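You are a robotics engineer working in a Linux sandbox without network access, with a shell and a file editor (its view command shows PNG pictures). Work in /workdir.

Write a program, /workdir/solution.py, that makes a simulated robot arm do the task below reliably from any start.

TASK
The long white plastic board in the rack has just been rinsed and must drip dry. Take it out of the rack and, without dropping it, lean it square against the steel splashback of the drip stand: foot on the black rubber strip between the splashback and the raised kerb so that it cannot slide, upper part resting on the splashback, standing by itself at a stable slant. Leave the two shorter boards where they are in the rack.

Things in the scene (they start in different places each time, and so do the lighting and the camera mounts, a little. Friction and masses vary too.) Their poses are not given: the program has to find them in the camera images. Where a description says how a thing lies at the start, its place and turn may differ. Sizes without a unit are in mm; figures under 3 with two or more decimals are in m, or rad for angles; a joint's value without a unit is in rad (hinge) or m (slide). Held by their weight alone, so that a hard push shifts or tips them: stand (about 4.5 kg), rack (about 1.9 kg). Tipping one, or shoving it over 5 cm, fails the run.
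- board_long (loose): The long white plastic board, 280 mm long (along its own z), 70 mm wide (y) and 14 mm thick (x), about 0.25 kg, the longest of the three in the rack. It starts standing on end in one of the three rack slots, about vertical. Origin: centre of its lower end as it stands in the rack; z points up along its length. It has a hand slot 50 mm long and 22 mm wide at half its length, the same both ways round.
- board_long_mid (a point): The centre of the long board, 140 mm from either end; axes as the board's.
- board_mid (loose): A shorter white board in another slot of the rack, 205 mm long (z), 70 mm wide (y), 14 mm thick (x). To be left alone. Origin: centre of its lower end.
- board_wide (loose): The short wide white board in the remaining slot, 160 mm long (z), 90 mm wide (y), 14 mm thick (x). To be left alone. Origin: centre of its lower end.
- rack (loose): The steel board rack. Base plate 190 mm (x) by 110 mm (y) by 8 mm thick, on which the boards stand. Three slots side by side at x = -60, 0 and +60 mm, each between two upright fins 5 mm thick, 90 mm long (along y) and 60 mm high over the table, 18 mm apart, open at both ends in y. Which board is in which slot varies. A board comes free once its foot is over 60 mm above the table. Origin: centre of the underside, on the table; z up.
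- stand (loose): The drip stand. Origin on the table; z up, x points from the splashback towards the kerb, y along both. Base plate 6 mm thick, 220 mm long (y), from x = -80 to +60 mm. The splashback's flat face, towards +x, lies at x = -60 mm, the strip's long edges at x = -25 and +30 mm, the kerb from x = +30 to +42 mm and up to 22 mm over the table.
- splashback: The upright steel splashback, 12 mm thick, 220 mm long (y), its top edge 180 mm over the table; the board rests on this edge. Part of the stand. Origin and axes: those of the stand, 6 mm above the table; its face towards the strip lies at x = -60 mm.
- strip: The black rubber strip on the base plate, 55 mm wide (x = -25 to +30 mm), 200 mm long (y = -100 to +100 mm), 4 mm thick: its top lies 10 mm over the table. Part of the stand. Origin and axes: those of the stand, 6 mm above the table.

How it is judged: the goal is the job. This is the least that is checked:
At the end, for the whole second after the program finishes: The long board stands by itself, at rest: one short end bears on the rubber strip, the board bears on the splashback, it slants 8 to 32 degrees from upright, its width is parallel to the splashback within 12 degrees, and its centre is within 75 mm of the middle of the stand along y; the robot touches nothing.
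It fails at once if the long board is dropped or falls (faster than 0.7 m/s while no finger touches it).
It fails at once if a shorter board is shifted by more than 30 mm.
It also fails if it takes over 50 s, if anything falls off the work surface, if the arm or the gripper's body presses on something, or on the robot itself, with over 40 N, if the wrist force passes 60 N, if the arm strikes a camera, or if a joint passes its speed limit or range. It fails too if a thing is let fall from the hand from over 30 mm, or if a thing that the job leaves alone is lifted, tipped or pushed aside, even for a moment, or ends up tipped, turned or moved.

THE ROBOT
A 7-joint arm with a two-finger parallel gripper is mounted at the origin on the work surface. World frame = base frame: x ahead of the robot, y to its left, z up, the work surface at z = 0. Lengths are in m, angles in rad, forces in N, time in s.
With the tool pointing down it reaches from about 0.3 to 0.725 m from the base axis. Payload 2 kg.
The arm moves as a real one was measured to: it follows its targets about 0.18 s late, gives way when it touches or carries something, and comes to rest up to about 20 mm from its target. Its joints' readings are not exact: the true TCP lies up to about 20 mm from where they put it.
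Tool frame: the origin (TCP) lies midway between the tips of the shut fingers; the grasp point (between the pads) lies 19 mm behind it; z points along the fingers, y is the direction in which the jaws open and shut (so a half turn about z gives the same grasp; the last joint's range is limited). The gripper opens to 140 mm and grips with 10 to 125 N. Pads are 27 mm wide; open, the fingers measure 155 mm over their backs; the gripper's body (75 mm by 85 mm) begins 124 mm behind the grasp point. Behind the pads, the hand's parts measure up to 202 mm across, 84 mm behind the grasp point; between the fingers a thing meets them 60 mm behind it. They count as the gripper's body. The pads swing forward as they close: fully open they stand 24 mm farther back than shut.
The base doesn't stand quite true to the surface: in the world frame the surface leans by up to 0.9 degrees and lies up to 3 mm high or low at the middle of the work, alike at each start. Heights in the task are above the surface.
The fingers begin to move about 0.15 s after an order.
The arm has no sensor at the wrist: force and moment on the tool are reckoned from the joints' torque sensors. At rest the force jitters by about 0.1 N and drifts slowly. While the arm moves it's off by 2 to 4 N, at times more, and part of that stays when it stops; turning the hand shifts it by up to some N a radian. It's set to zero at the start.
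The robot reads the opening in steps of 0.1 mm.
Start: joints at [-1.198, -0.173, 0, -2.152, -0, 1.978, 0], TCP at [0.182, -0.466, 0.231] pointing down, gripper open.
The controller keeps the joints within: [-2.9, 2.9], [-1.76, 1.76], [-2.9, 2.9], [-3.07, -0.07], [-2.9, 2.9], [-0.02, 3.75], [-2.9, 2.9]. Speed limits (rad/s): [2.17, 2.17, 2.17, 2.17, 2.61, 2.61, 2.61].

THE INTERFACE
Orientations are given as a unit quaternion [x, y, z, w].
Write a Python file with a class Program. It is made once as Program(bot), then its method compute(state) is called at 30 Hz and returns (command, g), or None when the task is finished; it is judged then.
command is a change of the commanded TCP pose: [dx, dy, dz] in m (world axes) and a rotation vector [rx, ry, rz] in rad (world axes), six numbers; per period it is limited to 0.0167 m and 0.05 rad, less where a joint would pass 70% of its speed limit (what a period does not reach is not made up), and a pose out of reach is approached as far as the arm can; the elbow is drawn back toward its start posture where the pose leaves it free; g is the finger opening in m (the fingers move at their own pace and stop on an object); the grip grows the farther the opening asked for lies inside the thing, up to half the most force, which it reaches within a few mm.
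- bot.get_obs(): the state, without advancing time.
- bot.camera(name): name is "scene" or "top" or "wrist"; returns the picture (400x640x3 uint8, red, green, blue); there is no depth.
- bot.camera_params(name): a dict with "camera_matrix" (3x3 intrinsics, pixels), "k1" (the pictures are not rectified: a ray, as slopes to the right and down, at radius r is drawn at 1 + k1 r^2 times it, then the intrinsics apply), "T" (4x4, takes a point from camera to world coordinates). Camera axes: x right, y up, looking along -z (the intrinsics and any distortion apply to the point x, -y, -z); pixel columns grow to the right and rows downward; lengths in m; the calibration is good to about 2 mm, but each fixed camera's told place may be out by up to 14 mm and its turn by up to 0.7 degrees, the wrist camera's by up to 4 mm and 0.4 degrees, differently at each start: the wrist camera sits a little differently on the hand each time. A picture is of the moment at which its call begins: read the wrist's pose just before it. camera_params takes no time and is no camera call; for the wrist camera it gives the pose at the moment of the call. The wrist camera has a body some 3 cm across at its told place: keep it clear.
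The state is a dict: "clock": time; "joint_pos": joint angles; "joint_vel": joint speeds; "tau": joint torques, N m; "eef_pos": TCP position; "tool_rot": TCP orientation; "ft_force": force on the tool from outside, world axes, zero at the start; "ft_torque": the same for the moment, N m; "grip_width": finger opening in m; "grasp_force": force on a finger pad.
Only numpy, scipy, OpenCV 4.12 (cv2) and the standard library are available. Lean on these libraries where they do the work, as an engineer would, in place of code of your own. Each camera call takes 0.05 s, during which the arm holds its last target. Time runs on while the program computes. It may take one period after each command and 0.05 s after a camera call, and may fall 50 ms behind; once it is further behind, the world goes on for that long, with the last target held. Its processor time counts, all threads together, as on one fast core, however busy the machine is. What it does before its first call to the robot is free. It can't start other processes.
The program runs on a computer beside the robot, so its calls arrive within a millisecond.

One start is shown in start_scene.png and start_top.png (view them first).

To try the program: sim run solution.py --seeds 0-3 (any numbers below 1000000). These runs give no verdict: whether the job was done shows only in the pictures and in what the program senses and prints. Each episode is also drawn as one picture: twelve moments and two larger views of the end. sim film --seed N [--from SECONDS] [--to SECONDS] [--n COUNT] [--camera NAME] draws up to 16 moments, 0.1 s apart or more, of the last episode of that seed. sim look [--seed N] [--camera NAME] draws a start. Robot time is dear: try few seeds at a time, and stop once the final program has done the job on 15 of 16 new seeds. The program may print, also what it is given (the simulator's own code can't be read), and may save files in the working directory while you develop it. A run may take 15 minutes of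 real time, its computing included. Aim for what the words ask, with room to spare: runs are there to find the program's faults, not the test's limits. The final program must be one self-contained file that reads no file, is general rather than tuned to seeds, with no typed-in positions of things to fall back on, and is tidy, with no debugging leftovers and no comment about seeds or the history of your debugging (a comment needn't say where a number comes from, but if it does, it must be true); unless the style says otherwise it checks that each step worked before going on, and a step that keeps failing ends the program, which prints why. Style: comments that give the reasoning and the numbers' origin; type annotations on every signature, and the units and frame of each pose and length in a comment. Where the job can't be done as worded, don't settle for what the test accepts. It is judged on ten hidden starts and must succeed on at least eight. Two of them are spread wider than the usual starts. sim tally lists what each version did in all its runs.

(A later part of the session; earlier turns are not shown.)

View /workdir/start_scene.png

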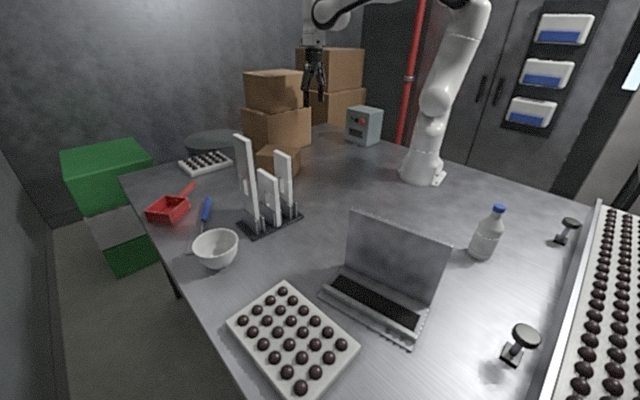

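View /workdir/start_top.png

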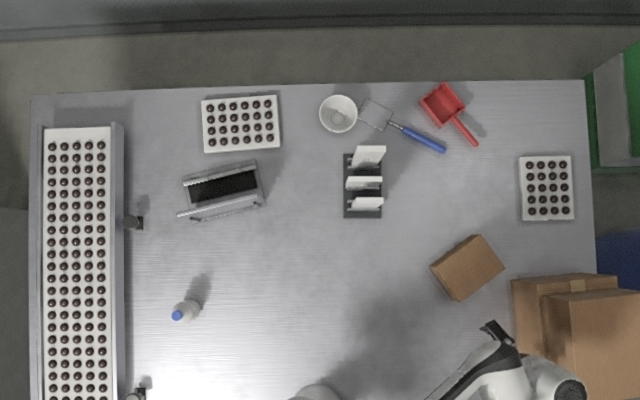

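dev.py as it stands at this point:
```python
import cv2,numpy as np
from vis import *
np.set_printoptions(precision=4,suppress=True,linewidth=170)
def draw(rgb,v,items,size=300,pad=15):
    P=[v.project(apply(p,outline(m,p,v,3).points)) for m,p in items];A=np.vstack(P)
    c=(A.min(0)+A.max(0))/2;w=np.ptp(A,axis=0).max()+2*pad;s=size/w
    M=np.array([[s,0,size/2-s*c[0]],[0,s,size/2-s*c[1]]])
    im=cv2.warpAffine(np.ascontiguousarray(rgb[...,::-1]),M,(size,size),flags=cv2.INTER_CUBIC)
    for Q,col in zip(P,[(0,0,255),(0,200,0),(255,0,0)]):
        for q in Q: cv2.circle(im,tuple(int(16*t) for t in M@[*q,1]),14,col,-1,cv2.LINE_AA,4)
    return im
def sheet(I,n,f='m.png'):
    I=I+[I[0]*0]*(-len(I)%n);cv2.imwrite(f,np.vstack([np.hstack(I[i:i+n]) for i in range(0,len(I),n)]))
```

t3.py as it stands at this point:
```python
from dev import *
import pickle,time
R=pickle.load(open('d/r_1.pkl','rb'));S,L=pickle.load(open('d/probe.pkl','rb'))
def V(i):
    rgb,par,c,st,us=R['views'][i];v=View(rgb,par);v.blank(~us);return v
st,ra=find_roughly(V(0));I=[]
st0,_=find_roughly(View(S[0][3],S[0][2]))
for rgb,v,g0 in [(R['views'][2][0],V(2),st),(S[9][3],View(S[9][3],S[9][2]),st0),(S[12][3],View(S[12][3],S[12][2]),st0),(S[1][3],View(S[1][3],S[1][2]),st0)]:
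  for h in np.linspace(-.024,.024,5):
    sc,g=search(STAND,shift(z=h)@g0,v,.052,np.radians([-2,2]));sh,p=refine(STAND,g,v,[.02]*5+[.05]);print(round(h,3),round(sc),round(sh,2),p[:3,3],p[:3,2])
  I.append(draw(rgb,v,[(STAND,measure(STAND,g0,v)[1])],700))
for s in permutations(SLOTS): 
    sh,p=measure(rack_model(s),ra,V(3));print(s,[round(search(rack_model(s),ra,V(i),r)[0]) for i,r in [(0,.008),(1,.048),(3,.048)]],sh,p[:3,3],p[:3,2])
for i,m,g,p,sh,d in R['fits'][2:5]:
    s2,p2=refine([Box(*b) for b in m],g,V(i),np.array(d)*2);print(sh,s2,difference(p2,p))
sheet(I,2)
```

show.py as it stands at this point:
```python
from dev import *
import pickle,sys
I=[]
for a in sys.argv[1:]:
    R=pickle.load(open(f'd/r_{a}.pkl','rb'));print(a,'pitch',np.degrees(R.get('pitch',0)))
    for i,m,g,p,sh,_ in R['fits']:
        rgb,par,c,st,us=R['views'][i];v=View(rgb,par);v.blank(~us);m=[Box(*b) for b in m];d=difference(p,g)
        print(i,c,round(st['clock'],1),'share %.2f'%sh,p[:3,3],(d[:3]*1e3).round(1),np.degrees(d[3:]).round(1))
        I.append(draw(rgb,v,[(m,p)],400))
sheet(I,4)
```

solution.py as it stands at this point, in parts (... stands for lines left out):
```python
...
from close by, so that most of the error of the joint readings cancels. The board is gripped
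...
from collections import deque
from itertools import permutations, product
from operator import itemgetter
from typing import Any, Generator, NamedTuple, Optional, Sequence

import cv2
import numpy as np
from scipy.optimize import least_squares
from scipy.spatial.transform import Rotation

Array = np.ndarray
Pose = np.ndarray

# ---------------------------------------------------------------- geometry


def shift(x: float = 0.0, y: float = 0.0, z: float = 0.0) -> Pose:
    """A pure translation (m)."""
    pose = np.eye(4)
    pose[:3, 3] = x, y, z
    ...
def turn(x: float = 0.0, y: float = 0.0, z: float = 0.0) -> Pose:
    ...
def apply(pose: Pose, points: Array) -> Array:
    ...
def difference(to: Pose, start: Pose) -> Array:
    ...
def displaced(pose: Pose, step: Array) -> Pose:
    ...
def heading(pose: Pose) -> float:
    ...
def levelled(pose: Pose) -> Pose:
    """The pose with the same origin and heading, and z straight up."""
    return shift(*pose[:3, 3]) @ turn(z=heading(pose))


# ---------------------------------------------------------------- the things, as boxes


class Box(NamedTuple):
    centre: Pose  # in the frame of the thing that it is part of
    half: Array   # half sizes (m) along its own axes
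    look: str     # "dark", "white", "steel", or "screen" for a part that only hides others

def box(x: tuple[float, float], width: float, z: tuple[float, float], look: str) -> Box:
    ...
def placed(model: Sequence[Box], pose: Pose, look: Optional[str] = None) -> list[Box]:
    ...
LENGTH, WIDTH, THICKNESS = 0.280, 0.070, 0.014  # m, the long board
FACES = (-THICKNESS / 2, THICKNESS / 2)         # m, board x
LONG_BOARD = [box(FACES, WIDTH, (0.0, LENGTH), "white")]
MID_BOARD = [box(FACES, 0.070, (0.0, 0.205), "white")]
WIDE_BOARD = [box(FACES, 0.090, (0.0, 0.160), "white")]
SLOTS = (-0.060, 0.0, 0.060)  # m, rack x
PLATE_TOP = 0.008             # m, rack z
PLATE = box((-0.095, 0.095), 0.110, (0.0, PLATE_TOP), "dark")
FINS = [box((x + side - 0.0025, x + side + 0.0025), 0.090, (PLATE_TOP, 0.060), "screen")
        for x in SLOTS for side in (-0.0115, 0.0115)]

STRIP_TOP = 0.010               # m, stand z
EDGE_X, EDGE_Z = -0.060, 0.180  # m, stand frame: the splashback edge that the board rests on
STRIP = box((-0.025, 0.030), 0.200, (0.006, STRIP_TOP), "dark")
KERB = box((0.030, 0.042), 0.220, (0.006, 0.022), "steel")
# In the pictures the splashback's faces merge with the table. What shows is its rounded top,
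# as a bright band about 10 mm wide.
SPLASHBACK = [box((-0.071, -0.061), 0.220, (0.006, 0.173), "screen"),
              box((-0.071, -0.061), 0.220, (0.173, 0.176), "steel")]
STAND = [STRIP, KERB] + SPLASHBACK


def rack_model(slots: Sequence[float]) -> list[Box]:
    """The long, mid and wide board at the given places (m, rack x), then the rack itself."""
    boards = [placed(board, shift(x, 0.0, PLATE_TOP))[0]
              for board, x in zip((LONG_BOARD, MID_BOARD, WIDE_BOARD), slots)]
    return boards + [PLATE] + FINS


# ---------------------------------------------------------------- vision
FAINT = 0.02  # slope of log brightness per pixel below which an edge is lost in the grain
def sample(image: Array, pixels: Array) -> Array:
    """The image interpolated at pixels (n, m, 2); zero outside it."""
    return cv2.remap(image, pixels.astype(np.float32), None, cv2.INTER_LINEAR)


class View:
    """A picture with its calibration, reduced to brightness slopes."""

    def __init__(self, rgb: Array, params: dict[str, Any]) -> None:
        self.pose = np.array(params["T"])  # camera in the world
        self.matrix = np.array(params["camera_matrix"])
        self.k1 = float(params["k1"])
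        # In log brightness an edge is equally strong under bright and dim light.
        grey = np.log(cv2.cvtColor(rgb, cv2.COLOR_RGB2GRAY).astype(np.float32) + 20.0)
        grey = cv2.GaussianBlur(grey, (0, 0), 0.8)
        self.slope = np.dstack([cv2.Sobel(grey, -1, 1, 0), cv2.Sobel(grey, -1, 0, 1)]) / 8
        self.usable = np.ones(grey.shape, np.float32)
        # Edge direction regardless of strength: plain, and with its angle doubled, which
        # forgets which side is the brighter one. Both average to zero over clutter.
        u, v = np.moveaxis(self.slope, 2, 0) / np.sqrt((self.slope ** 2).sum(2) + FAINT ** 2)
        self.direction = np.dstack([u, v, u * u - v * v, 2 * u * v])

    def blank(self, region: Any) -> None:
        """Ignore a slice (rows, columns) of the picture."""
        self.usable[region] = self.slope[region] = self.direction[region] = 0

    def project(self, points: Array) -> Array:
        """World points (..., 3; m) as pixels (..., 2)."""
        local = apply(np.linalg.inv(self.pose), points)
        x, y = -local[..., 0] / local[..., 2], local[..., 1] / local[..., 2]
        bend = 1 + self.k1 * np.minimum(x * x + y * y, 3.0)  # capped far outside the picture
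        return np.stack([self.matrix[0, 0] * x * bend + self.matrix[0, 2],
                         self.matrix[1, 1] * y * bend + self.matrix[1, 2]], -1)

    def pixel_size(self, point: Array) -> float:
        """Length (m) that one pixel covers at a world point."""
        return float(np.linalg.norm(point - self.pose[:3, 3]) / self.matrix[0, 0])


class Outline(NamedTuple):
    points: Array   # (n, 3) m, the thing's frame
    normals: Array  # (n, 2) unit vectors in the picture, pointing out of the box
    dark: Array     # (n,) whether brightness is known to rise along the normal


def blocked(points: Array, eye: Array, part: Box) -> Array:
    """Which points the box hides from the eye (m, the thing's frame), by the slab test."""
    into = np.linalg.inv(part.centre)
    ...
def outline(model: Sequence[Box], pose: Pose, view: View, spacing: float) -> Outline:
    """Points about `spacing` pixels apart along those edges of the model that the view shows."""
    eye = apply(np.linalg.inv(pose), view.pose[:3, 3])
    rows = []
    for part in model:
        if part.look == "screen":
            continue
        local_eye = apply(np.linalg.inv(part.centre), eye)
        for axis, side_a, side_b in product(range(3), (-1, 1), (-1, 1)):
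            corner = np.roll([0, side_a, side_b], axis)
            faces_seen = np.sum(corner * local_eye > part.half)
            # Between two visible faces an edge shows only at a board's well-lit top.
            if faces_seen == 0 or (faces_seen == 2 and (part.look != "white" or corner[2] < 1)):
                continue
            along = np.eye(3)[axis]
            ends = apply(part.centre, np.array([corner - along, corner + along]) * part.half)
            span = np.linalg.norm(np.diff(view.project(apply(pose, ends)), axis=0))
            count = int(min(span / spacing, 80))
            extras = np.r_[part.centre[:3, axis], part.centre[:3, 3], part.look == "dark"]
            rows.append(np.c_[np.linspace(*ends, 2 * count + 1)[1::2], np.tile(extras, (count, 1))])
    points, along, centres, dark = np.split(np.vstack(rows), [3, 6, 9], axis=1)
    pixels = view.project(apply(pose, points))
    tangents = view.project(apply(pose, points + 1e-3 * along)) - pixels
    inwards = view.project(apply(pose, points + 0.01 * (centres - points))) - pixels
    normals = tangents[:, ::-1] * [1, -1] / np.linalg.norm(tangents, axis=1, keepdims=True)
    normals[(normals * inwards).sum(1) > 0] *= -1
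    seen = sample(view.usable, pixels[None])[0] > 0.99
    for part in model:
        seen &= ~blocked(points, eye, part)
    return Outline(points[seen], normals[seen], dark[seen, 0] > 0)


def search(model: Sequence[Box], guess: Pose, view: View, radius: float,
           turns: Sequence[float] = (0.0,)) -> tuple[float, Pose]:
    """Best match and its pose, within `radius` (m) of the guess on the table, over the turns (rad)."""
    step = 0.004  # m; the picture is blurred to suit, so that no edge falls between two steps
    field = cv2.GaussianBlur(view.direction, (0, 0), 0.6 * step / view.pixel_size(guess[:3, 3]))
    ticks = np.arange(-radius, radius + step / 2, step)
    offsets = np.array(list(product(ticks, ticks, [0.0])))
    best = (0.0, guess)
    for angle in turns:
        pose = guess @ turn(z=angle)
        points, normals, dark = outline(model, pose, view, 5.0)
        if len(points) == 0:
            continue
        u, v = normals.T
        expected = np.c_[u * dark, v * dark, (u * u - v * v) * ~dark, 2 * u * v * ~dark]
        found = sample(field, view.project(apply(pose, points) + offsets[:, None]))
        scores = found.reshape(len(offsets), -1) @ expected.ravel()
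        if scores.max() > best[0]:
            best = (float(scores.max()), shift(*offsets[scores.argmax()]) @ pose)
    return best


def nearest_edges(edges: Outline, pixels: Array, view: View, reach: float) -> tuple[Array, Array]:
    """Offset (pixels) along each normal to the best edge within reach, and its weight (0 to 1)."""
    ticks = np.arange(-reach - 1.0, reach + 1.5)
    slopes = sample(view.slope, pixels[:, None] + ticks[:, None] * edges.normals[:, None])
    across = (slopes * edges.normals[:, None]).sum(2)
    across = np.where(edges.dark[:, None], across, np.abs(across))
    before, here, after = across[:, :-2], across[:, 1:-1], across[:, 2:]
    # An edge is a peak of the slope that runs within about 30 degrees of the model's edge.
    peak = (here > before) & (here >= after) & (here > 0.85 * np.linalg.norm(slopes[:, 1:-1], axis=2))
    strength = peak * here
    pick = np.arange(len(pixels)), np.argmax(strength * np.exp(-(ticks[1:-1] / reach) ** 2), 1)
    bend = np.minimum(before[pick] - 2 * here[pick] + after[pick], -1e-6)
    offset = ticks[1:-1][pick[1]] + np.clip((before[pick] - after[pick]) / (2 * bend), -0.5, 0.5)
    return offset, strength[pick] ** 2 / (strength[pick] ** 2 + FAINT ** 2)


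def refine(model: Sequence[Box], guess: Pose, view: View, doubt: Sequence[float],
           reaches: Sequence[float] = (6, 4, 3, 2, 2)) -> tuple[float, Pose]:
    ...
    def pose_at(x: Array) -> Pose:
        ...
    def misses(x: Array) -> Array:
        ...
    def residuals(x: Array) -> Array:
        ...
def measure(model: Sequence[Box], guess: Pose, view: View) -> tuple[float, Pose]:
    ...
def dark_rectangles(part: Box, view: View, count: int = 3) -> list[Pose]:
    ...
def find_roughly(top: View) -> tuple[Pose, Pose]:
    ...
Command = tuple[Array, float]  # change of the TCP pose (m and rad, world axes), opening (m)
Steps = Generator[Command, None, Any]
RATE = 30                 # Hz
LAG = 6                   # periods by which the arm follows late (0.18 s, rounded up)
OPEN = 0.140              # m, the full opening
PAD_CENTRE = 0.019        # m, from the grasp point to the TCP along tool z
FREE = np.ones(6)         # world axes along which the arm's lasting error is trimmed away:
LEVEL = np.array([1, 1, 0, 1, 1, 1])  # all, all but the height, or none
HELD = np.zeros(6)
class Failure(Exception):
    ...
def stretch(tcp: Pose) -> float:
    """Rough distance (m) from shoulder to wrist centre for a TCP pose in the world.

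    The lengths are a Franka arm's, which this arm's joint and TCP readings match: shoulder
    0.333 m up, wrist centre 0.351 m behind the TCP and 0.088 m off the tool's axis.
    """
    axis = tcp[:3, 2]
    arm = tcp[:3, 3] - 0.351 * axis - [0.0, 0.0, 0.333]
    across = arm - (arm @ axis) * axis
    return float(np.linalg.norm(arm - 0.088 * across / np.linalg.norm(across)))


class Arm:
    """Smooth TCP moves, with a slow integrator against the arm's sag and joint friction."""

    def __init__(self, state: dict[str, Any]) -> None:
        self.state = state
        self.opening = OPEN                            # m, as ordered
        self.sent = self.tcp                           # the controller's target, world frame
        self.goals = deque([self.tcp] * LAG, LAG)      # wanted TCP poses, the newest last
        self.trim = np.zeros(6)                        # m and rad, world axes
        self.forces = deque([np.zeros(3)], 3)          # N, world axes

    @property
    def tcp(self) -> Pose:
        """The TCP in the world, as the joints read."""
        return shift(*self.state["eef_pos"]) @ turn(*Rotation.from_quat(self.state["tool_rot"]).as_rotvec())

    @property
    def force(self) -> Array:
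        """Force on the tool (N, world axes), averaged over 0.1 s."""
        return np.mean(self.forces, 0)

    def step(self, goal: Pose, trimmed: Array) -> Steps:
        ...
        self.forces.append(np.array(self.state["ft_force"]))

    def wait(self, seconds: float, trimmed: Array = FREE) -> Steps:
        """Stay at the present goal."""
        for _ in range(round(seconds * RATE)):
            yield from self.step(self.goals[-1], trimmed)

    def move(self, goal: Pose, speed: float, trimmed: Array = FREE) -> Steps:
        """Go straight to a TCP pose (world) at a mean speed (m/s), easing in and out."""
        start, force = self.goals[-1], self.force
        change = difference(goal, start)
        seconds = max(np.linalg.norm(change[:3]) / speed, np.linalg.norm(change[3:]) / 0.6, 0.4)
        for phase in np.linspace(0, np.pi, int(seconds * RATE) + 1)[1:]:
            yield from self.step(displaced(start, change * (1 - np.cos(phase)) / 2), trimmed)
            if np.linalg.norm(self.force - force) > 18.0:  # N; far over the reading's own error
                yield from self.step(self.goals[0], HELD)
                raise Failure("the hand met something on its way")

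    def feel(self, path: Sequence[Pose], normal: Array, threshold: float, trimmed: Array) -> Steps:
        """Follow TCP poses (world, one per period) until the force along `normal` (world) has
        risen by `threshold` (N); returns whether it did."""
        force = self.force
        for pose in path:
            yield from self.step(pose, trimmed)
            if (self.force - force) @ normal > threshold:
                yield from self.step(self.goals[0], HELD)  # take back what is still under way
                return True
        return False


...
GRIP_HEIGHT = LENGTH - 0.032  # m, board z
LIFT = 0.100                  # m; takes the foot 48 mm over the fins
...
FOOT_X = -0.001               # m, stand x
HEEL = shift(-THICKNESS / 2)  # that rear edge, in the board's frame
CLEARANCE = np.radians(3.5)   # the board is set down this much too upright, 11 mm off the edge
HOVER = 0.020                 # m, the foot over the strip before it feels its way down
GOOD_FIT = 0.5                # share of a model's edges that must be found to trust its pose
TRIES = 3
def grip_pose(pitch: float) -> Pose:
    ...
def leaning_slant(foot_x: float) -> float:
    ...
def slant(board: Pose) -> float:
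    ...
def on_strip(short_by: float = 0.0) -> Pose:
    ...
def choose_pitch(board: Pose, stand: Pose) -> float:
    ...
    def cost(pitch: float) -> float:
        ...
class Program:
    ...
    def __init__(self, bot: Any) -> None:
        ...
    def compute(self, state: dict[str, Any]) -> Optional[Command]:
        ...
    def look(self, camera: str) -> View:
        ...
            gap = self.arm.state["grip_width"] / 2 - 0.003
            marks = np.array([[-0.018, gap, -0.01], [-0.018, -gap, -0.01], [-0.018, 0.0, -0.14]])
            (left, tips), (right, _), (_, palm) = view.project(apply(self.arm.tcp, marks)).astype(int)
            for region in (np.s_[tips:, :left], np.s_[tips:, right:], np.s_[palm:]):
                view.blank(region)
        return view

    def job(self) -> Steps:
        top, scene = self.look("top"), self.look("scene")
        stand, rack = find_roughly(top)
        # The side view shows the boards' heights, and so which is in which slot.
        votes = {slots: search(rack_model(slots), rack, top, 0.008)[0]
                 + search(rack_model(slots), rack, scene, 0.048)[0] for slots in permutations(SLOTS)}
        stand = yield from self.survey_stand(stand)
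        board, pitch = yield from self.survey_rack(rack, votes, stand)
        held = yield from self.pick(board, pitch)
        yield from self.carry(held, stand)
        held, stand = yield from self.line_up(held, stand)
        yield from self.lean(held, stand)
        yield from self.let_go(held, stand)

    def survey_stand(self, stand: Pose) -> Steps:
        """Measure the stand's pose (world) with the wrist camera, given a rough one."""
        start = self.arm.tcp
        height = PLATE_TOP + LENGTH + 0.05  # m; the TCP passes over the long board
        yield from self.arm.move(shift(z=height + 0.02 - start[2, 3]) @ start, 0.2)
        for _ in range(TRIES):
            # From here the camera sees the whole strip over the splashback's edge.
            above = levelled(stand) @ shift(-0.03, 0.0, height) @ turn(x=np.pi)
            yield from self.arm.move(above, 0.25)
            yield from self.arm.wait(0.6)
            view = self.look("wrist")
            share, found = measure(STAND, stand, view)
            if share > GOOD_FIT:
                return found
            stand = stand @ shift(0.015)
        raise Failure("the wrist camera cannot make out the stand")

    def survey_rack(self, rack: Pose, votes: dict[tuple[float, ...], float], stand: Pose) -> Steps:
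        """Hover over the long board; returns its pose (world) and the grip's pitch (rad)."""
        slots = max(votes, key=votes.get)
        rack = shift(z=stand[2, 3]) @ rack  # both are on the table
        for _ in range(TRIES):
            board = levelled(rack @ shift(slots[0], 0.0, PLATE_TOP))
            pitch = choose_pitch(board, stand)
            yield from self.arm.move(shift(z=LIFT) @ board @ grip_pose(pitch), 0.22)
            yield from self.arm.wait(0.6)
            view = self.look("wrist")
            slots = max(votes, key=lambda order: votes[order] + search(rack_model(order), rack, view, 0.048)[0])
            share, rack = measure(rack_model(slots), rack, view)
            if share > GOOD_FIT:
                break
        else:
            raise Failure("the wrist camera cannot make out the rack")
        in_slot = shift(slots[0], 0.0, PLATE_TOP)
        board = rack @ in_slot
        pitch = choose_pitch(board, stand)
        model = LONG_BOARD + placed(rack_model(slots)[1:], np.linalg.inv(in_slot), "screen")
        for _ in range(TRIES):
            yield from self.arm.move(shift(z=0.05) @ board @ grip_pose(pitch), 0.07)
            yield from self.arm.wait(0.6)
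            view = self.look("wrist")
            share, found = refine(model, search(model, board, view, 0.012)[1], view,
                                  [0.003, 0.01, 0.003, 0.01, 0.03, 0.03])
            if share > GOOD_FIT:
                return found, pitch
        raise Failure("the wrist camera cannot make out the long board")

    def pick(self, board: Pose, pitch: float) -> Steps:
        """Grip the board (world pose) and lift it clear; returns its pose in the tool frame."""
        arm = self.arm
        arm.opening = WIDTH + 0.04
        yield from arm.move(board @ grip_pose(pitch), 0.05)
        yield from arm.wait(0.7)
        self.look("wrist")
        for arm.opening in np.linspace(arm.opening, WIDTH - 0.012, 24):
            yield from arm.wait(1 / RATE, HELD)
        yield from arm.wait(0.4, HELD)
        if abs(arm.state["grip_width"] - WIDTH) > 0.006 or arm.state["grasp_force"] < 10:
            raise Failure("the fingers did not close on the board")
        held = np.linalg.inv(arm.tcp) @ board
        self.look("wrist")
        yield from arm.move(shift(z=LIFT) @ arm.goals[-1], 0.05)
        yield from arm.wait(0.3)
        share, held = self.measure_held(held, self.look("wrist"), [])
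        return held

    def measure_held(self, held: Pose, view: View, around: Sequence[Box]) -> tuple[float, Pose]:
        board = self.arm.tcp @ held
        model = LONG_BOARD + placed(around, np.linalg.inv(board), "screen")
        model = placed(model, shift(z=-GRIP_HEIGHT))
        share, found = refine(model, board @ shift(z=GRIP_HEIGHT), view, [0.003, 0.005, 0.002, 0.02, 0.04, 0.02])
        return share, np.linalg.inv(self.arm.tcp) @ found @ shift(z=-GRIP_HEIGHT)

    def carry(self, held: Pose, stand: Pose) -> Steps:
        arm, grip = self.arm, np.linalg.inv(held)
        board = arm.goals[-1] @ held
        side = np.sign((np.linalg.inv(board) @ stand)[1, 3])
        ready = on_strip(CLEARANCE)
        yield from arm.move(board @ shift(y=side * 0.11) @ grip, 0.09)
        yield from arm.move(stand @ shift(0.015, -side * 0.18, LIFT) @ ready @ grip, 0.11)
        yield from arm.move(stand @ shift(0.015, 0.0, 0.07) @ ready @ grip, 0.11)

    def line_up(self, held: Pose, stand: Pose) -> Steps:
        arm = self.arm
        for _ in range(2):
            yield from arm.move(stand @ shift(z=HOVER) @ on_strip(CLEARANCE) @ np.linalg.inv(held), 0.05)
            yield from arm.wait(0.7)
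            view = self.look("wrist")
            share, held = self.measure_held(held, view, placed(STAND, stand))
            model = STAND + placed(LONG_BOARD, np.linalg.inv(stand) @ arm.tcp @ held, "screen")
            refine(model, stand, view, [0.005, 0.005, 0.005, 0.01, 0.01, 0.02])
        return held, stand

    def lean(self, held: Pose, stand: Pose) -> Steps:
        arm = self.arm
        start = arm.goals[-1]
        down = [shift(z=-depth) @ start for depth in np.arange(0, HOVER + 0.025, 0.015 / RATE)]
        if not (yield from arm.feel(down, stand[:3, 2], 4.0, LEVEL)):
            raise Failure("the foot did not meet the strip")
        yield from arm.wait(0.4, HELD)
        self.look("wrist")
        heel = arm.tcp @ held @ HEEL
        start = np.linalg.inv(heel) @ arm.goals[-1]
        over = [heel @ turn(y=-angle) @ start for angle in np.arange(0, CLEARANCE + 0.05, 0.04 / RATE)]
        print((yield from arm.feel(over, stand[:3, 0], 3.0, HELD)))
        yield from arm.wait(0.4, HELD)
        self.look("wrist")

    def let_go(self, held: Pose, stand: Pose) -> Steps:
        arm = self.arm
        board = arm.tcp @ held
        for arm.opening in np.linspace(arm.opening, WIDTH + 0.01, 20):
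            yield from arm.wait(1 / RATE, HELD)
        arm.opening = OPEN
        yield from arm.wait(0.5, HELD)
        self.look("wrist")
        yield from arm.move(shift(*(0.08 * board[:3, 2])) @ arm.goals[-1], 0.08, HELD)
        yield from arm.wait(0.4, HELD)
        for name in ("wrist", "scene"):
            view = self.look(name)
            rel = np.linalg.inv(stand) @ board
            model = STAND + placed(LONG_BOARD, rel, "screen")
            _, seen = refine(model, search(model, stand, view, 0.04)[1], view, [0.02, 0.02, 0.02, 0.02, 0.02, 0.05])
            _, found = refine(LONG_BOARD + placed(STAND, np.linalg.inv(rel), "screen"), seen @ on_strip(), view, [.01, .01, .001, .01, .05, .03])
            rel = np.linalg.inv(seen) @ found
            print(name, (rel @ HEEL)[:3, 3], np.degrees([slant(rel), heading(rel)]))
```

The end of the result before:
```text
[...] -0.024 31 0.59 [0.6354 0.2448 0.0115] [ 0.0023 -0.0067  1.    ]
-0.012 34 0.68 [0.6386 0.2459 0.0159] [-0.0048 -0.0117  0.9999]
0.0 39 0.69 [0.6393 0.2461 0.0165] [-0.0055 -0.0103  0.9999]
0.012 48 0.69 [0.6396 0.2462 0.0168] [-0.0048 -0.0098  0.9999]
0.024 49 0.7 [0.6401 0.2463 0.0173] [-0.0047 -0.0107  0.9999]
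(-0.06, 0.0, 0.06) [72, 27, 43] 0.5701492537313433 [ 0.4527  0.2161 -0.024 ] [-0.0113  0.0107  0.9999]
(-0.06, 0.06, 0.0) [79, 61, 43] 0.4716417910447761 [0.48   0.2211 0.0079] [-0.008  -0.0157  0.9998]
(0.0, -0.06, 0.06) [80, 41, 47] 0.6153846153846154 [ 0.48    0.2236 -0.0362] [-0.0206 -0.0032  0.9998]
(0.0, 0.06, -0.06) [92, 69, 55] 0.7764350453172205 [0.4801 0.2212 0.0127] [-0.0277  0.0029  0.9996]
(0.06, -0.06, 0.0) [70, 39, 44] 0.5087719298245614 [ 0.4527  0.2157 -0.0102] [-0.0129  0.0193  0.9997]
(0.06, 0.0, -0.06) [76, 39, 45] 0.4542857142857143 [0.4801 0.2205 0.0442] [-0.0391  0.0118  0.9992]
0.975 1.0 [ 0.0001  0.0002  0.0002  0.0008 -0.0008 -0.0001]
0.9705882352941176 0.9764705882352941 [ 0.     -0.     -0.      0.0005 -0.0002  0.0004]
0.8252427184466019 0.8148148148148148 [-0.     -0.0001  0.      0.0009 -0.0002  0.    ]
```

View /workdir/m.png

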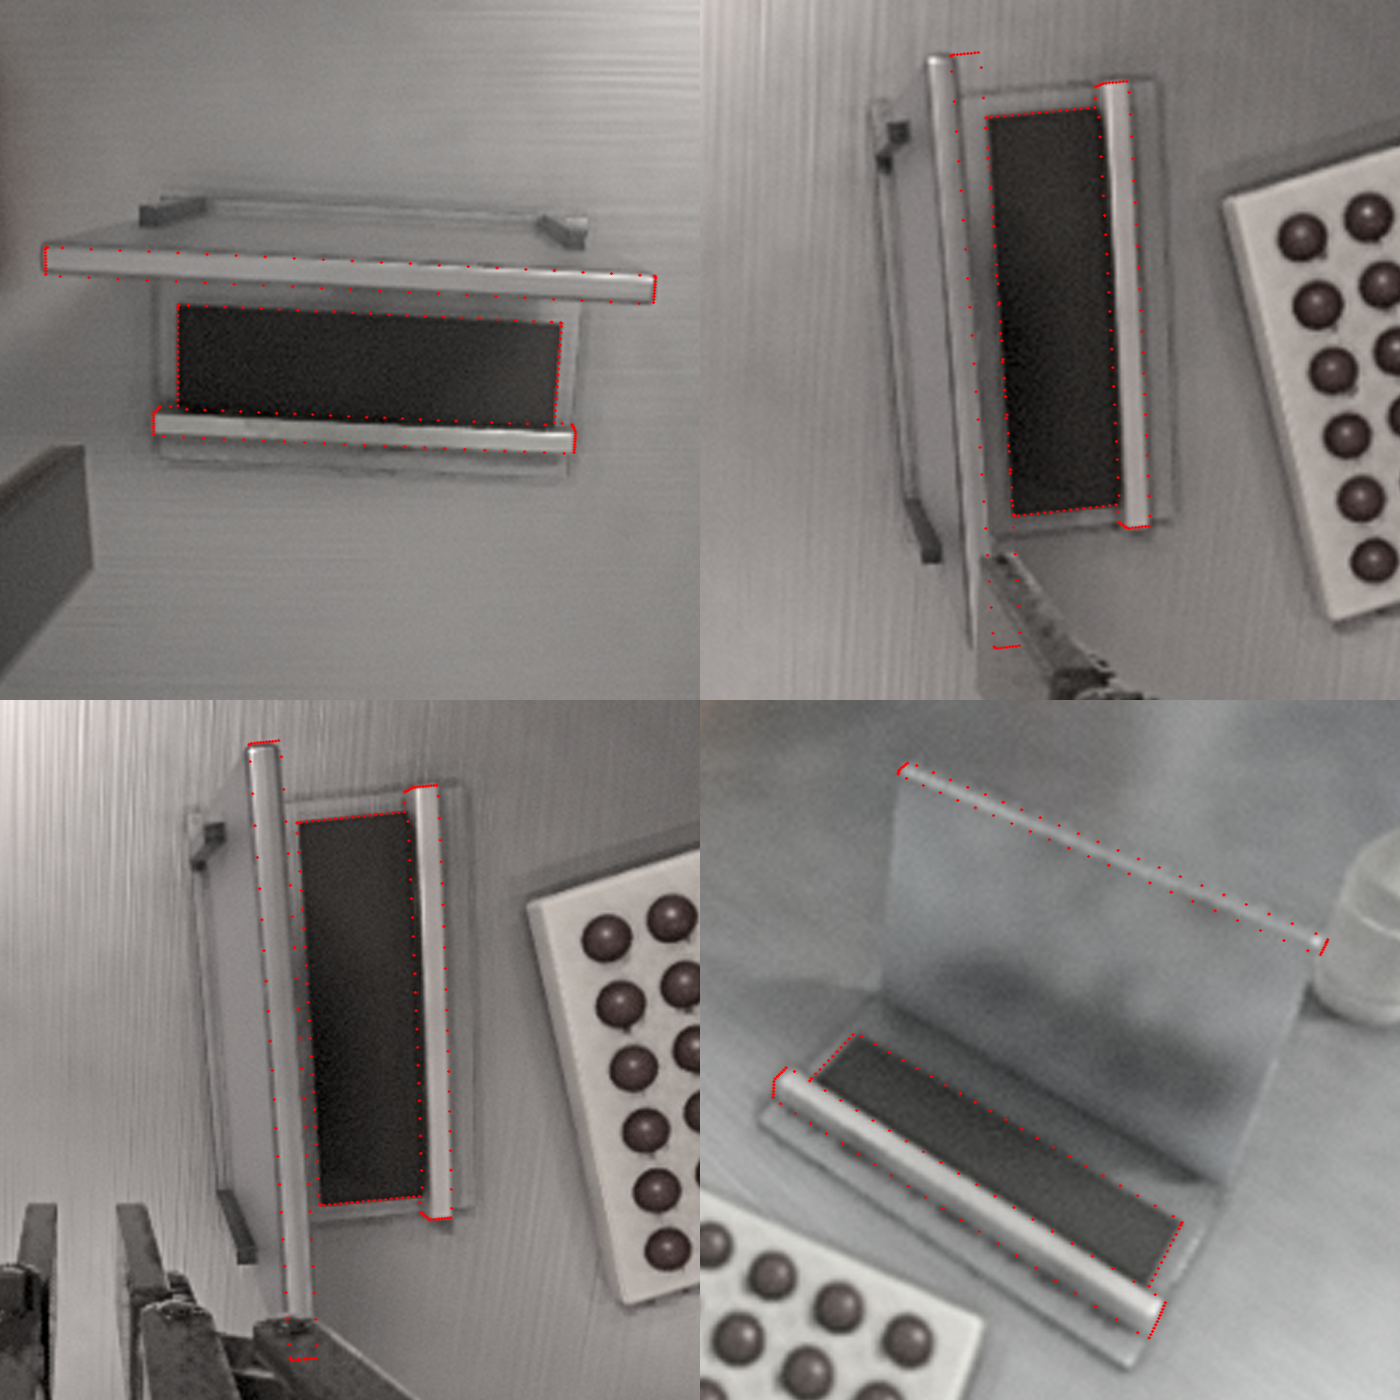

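```bash
cd /workdir; python3 - <<'E'
def rep(s,a,b):
    assert a in s,a
    return s.replace(a,b)
s=open('vis.py').read()
a=s.index('KERB = box'); b=s.index('\n\ndef rack_model')
s=s[:a]+'''# In the pictures the steel faces merge with the table. What shows of the kerb and of the
# splashback is their rounded tops, as bright bands about 9 mm wide.
KERB = [box((0.031, 0.041), 0.218, (0.006, 0.019), "screen"),
        box((0.0315, 0.0405), 0.218, (0.019, 0.020), "bright")]
SPLASHBACK = [box((-0.071, -0.061), 0.218, (0.006, 0.177), "screen"),
              box((-0.0705, -0.0615), 0.218, (0.177, 0.178), "bright")]
STAND = [STRIP] + KERB + SPLASHBACK
'''+s[b:]
s=rep(s,'''"dark", "white", "steel", or "screen" for a part that only hides others
''','''a key of POLARITY, or "screen" for a part that only hides others


# Sign of the change of brightness on leaving a part. Glare can outshine a white board.
POLARITY = {"dark": 1, "bright": -1, "white": 0}
''')
s=rep(s,'''    points: Array   # (n, 3) m, the thing's frame
    normals: Array  # (n, 2) unit vectors in the picture, pointing out of the box
    dark: Array     # (n,) whether brightness is known to rise along the normal''','''    points: Array    # (n, 3) m, the thing's frame
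    normals: Array   # (n, 2) unit vectors in the picture, pointing out of the box
    polarity: Array  # (n, 1) values of POLARITY''')
s=rep(s,'part.look == "dark"]','POLARITY[part.look]]')
s=rep(s,'centres, dark =','centres, polarity =')
s=rep(s,'dark[seen, 0] > 0','polarity[seen]')
s=rep(s,'normals, dark = outline','normals, polarity = outline')
s=rep(s,'np.c_[u * dark, v * dark, (u * u - v * v) * ~dark, 2 * u * v * ~dark]','np.c_[normals * polarity, np.c_[u * u - v * v, 2 * u * v] * (polarity == 0)]')
s=rep(s,'np.where(edges.dark[:, None], across, np.abs(across))','np.where(edges.polarity == 0, np.abs(across), edges.polarity * across)')
open('vis.py','w').write(s)

s=open('mot.py').read()
s=rep(s,'''        self.forces = deque([np.zeros(3)], 3)          # N, world axes''','''        self.forces = deque([np.zeros(3)], 9)          # N, world axes, over the last 0.3 s''')
s=rep(s,"return np.mean(self.forces, 0)","return np.mean(list(self.forces)[-3:], 0)")
s=rep(s,'''        force = self.force
        for pose in path:''','''        force = np.mean(self.forces, 0)
        for pose in path:''')
s=s[:s.index('    def job(self)')]+'''    def job(self) -> Steps:
        """The whole task, step by step."""
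        top, scene = self.look("top"), self.look("scene")
        stand, rack = find_roughly(top)
        # Each camera votes on which board is in which slot; the side view shows their heights.
        votes = {slots: search(rack_model(slots), rack, top, 0.008)[0]
                 + search(rack_model(slots), rack, scene, 0.048)[0] for slots in permutations(SLOTS)}
        stand = yield from self.survey_stand(stand)
        # Rack and stand share the table, whose height by the joint readings is now known.
        rack, slots = yield from self.survey_rack(shift(z=stand[2, 3]) @ rack, votes, stand)
        held = yield from self.pick(rack, slots, stand)
        held = yield from self.carry(held, stand)
        yield from self.place(held, stand)
        yield from self.let_go(held, stand)

    def survey_stand(self, stand: Pose) -> Steps:
        """Measure the stand's pose (world) with the wrist camera, given a rough one."""
        start = self.arm.tcp
        height = PLATE_TOP + LENGTH + 0.05  # m, world z; the TCP passes over the long board
        yield from self.arm.move(shift(z=height + 0.02 - start[2, 3]) @ start, 0.2)
        # From these places (m, stand x) the camera sees the whole strip over the splashback.
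        for x in (-0.03, 0.0, -0.05):
            yield from self.arm.move(stand @ shift(x, 0.0, height) @ turn(x=np.pi), 0.25)
            yield from self.arm.wait(0.6)
            share, found = measure(STAND, stand, self.look("wrist"))
            if share > GOOD_FIT and abs(found[2, 3]) < TABLE_DOUBT:
                return found
        raise Failure("the wrist camera cannot make out the stand")

    def survey_rack(self, rack: Pose, votes: dict[Slots, float], stand: Pose) -> Steps:
        """Measure the rack from over the long board; returns its pose (world) and the Slots."""
        for _ in range(TRIES):
            board = rack @ shift(max(votes, key=votes.get)[0], 0.0, PLATE_TOP)
            yield from self.arm.move(shift(z=LIFT) @ board @ grip_pose(choose_pitch(board, stand)), 0.22)
            yield from self.arm.wait(0.6)
            view = self.look("wrist")
            votes = {slots: vote + search(rack_model(slots), rack, view, 0.052)[0]
                     for slots, vote in votes.items()}
            # A full fit decides between the two leading orders.
            fits = {slots: measure(rack_model(slots), rack, view)
                    for slots in sorted(votes, key=votes.get)[-2:]}
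            slots = max(fits, key=lambda order: fits[order][0])
            share, found = fits[slots]
            if share > GOOD_FIT and abs(found[2, 3]) < TABLE_DOUBT:
                return found, slots
        raise Failure("the wrist camera cannot make out the rack")

    def pick(self, rack: Pose, slots: Slots, stand: Pose) -> Steps:
        """Grip the long board and lift it clear of the fins; returns its pose in the tool frame."""
        arm = self.arm
        in_slot = shift(slots[0], 0.0, PLATE_TOP)  # the board in the rack's frame
        model = LONG_BOARD + placed(rack_model(slots)[1:], np.linalg.inv(in_slot), "screen")
        grip = grip_pose(choose_pitch(rack @ in_slot, stand))
        for _ in range(TRIES):
            # 50 mm over the grip, the open fingertips are still 20 mm above the board.
            yield from arm.move(shift(z=0.05) @ rack @ in_slot @ grip, 0.07)
            yield from arm.wait(0.6)
            view = self.look("wrist")
            # The board is free to lie off centre along its slot, and to lean a little in it.
            share, board = refine(model, search(model, rack @ in_slot, view, 0.016)[1], view,
                                  [0.004, 0.01, 0.008, 0.02, 0.03, 0.03])
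            if share < GOOD_FIT:
                fault = "the wrist camera cannot make out the long board"
                continue
            arm.opening = WIDTH + 0.04
            yield from arm.move(board @ grip, 0.05)
            yield from arm.wait(0.7)
            yield from arm.jaws(WIDTH - 0.012, 0.8)  # well inside the board, for the full grip
            if self.holding():
                held = np.linalg.inv(arm.tcp) @ board
                yield from arm.move(shift(*(LIFT * rack[:3, 2])) @ arm.goal, 0.05)
                return (yield from self.check_hold(held))
            fault = "the fingers do not close on the long board"
            yield from arm.jaws(OPEN, 0.5)
        raise Failure(fault)

    def holding(self) -> bool:
        """Whether the pads press on something as wide as the board."""
        return abs(self.arm.state["grip_width"] - WIDTH) < 0.006 and self.arm.state["grasp_force"] > 10

    def check_hold(self, held: Pose) -> Steps:
        """Measure the board's pose in the tool frame anew: it can swivel between the pads."""
        yield from self.arm.wait(0.3)
        view = self.look("wrist")
        pads, back = shift(z=GRIP_HEIGHT), shift(z=-GRIP_HEIGHT)  # the fit pivots about the pads
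        share, found = refine(placed(LONG_BOARD, back), self.arm.tcp @ held @ pads, view,
                              [0.004, 0.006, 0.004, 0.03, 0.06, 0.03], (10, 6, 4, 3, 2, 2))
        if share < GOOD_FIT or not self.holding():
            raise Failure("the board has slipped in the hand")
        return np.linalg.inv(self.arm.tcp) @ found @ back

    def carry(self, held: Pose, stand: Pose) -> Steps:
        """Bring the board (`held`, tool frame) over the strip; returns `held` measured anew.

        Lifting it over the other boards would be out of reach at the far slot. So it leaves
        the rack along its slot, and enters the stand from the side, before the splashback.
        """
        arm = self.arm
        board = arm.goal @ held
        side = np.sign((np.linalg.inv(board) @ stand)[1, 3])
        # 110 mm along the slot puts its trailing edge 30 mm past the wide board.
        yield from arm.move(board @ shift(y=side * 0.11) @ np.linalg.inv(held), 0.09)
        held = yield from self.check_hold(held)
        # Stand frame (m): 35 mm short of the stand's end, then its middle. On the way the
        # board is over 40 mm from both the splashback and the kerb.
        for place in ((0.015, -side * 0.18, LIFT), (0.015, 0.0, 0.07)):
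            yield from arm.move(stand @ shift(*place) @ on_strip(CLEARANCE) @ np.linalg.inv(held), 0.11)
        return held

    def place(self, held: Pose, stand: Pose) -> Steps:
        """Stand the board (`held`, tool frame) on the strip and lean it, both by feel."""
        above = stand @ shift(z=HOVER) @ on_strip(CLEARANCE) @ np.linalg.inv(held)
        for _ in range(TRIES):
            yield from self.arm.move(above, 0.05)
            yield from self.arm.wait(1.0)
            if not (yield from self.set_down(held, stand)):
                fault = "the foot does not come to bear on the strip"
            elif not (yield from self.lean(held, stand)):
                fault = "the board does not meet the splashback at a safe slant"
            else:
                return
        raise Failure(fault)

    def set_down(self, held: Pose, stand: Pose) -> Steps:
        """Lower the board at 15 mm/s; returns whether it was stopped at the strip's height."""
        arm = self.arm
        path = [shift(z=-depth) @ arm.goal for depth in np.arange(0, HOVER + 0.025, 0.015 / RATE)]
        # 4 N is well over what the reading wanders by at this speed.
        touched = yield from arm.feel(path, stand[:3, 2], 4.0, LEVEL)
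        yield from arm.wait(0.3, HELD)
        heel = np.linalg.inv(stand) @ arm.tcp @ held @ HEEL
        return touched and abs(heel[2, 3] - STRIP_TOP) < 0.012

    def lean(self, held: Pose, stand: Pose) -> Steps:
        """Tip the board about its heel; returns whether it met the splashback where it should."""
        arm = self.arm
        heel = arm.tcp @ held @ HEEL
        tool = np.linalg.inv(heel) @ arm.goal  # the TCP's goal in the heel's frame
        step = 0.04 / RATE                     # rad per period: 10 mm/s at the hand
        # The force reading jumps as the joints break loose, so the first part is done unfelt.
        for angle in np.arange(0, CLEARANCE - 0.01, step):
            yield from arm.step(heel @ turn(y=-angle) @ tool, HELD)
        path = [heel @ turn(y=-angle) @ tool for angle in CLEARANCE + np.arange(-0.01, 0.09, step)]
        # Only 2 N: the stand is top-heavy, and its base ends 20 mm behind the splashback's face.
        touched = yield from arm.feel(path, stand[:3, 0], 2.0, HELD)
        yield from arm.wait(0.3, HELD)
        # Within 4 degrees of the plan, the heel is within 13 mm of its place and so on the strip.
        error = slant(np.linalg.inv(stand) @ arm.tcp @ held) - leaning_slant(FOOT_X)
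        return touched and abs(error) < np.radians(4.0)

    def let_go(self, held: Pose, stand: Pose) -> Steps:
        """Open gently, draw back along the board, and see that it has stayed where it was put."""
        arm = self.arm
        board = arm.tcp @ held
        yield from arm.jaws(WIDTH + 0.01, 0.7)
        yield from arm.jaws(OPEN, 0.2)
        yield from arm.move(shift(*(0.08 * board[:3, 2])) @ arm.goal, 0.07)
        yield from arm.wait(0.5)
        view = self.look("wrist")
        model = LONG_BOARD + placed(STAND, np.linalg.inv(board) @ stand, "screen")
        share, found = refine(model, search(model, board, view, 0.016)[1], view,
                              [0.004, 0.004, 0.004, 0.02, 0.03, 0.03])
        if share < GOOD_FIT:
            raise Failure("the board is not seen where it was left")
        print(f"Done: the board leans at {np.degrees(slant(np.linalg.inv(stand) @ found)):.0f} degrees.")
'''
s=rep(s,"TRIES = 3\n","TABLE_DOUBT = 0.035           # m; a fit that puts the table farther from world z = 0 is false\nTRIES = 3\n")
s=rep(s,'''    @property
    def force(''','''    @property
    def goal(self) -> Pose:
        """The TCP pose (world) last asked for."""
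        return self.goals[-1]

    @property
    def force(''')
s=rep(s,"self.step(self.goals[-1]","self.step(self.goal")
s=rep(s,"= self.goals[-1], self.force","= self.goal, self.force")
s=rep(s,'''    def move(self''','''    def jaws(self, opening: float, seconds: float) -> Steps:
        """Change the opening (m) evenly, then give the fingers time to follow."""
        for width in np.linspace(self.opening, opening, round(seconds * RATE)):
            self.opening = float(width)
            yield from self.step(self.goal, HELD)
        yield from self.wait(0.3, HELD)

    def move(self''')
open('mot.py','w').write(s)
s=open('vis.py').read()
s=rep(s,"Pose = np.ndarray\n","Pose = np.ndarray\nSlots = tuple[float, ...]  # m, rack x: where the long, the mid and the wide board stand\n")
s=rep(s,"slots: Sequence[float]","slots: Slots")
open('vis.py','w').write(s)
E
cat > ev.py <<'E'
from dev import *
import solution as So
import pickle,sys
I=[];J=[]
for a in sys.argv[1:]:
    R=pickle.load(open(f'd/r_{a}.pkl','rb'));F=R['fits']
    def V(i):
        rgb,par,c,st,us=R['views'][i];v=View(rgb,par);v.blank(~us);return v
    st,ra=find_roughly(V(0));sh,st=measure(STAND,st,V(1));v=V(-1);c=[]
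    for fx in np.arange(-.03,.031,.01):
      for y in (-.01,0,.01):
        rel=shift(fx,y,.01)@turn(y=-So.leaning_slant(fx))@shift(.007)
        m=LONG_BOARD+placed(STAND,np.linalg.inv(rel),'screen');c.append((*refine(m,st@rel,v,[.005,.01,.0005,.005,.02,.03],(4,2,2)),m))
    s2,b,m=max(c,key=lambda t:t[0]);rel=np.linalg.inv(st)@b
    L=R['log'];ph={}
    for s,g,t,n in L: ph.setdefault(n,[]).append(s)
    def trav(n,m): 
        return (np.linalg.norm(ph[m][-1]['eef_pos']-ph[n][0]['eef_pos'])*1e3).round(1) if m in ph else None
    print(a,'pitch %.0f r %.2f'%(np.degrees(R['pitch']),np.hypot(*F[3][3][:2,3])),'shares',[round(f[4],2) for f in F],'z',round(F[0][3][2,3]*1e3),'down',trav('place/set_down/feel','place/set_down/wait'),'lean',trav('place/lean','place/lean/wait'),len(ph.get('place/lean/feel',[])),
      '| scene heel',((rel@So.HEEL)[:2,3]*1e3).round(),'slant %.1f yaw %.1f'%tuple(np.degrees([So.slant(rel),heading(rel)])),'q4 %.2f %.2f'%(min(l[0]['joint_pos'][3] for l in L),max(l[0]['joint_pos'][3] for l in L)))
    I.append(draw(R['views'][-1][0],v,[(m,b)],300,25))
    for f in (F[0],max(F[1:3],key=lambda f:f[4]),F[3],F[-2],F[-1]): I.append(draw(R['views'][f[0]][0],V(f[0]),[([Box(*x) for x in f[1]],f[3])],300))
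sheet(I,6)
E
cat > go.sh <<'E'
cat vis.py mot.py > solution.py; cat solution.py wrap.py > trial.py; sim run trial.py --seeds $1 | tee last.txt | grep -v 'drawn\|printed'; OMP_NUM_THREADS=1 python3 ev.py $(awk '$1=="id"{print $2}' last.txt)
E
OMP_NUM_THREADS=1 python3 t3.py | head -20; bash go.sh 2-4
```

View /workdir/m.png

```text
-0.024 33 0.83 [ 0.4674 -0.1679  0.0052] [-0.0181  0.0101  0.9998]
-0.012 31 0.64 [ 0.4669 -0.1679  0.0063] [ 0.0355 -0.0018  0.9994]
0.0 41 0.83 [ 0.4673 -0.1679  0.0055] [-0.0182  0.0098  0.9998]
0.012 45 0.83 [ 0.4673 -0.1679  0.0057] [-0.0182  0.0098  0.9998]
0.024 46 0.79 [ 0.4669 -0.1679  0.007 ] [-0.0174  0.0041  0.9998]
-0.024 35 0.56 [ 0.6681  0.2334 -0.0184] [0.0097 0.0019 1.    ]
-0.012 34 0.76 [0.659  0.2297 0.0145] [-0.0198  0.0013  0.9998]
0.0 38 0.76 [0.6589 0.2297 0.0149] [-0.0196  0.0008  0.9998]
0.012 43 0.76 [0.6588 0.2297 0.0153] [-0.0193  0.0002  0.9998]
0.024 46 0.77 [0.6587 0.2298 0.0157] [-0.019  -0.0003  0.9998]
-0.024 26 0.37 [ 0.6688  0.2376 -0.0173] [-0.0207  0.0021  0.9998]
-0.012 31 0.4 [ 0.6655  0.2367 -0.0115] [-0.0232  0.0075  0.9997]
0.0 32 0.76 [0.6574 0.2331 0.016 ] [-0.0198 -0.0052  0.9998]
0.012 41 0.77 [0.6574 0.2331 0.0162] [-0.0196 -0.0056  0.9998]
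0.024 43 0.77 [0.6573 0.2331 0.0164] [-0.0195 -0.0059  0.9998]
-0.024 30 0.92 [0.6348 0.2447 0.0113] [ 0.0021 -0.0055  1.    ]
-0.012 25 0.92 [0.6354 0.245  0.012 ] [ 0.0038 -0.0114  0.9999]
0.0 39 0.91 [0.6355 0.2449 0.0121] [ 0.0029 -0.0064  1.    ]
0.012 54 0.92 [0.636  0.2451 0.0126] [ 0.0036 -0.0067  1.    ]
0.024 40 0.9 [0.6363 0.2452 0.0129] [ 0.0038 -0.0069  1.    ]
seed 2: ran (33.67 s, 2.18 s of it while the program computed)
  peaks (forces smoothed over 0.04 s; joint_speed as a share of its limit): {'wrist_N': 9.97, 'joint_speed': 0.45}
    Done: the board leans at 21 degrees.
    id 4706154
seed 3: ran (30.37 s, 2.12 s of it while the program computed)
  peaks (forces smoothed over 0.04 s; joint_speed as a share of its limit): {'wrist_N': 6.31, 'joint_speed': 0.46}
    Done: the board leans at 20 degrees.
    id 4985984
seed 4: ran (32.58 s, 2.1 s of it while the program computed)
  peaks (forces smoothed over 0.04 s; joint_speed as a share of its limit): {'wrist_N': 7.82, 'joint_speed': 0.43}
    Done: the board leans at 20 degrees.
    id 4841163
3 run
4706154 pitch 11 r 0.67 shares [0.71, 0.62, 0.81, 0.87, 0.74, 0.94, 0.67] z 12 down 16.0 lean 15.1 26 | scene heel [ 17. -10.] slant 25.0 yaw 0.1 q4 -2.29 -0.96
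4985984 pitch 11 r 0.67 shares [0.77, 0.42, 0.67, 0.91, 0.9, 0.92, 0.9] z 6 down 19.7 lean 11.8 28 | scene heel [ 3. -9.] slant 20.4 yaw -0.5 q4 -2.41 -0.99
4841163 pitch 11 r 0.69 shares [0.83, 0.52, 0.8, 0.95, 0.94, 0.99, 0.7] z 9 down 15.4 lean 14.9 20 | scene heel [13. -9.] slant 22.0 yaw -0.5 q4 -2.37 -1.19
```

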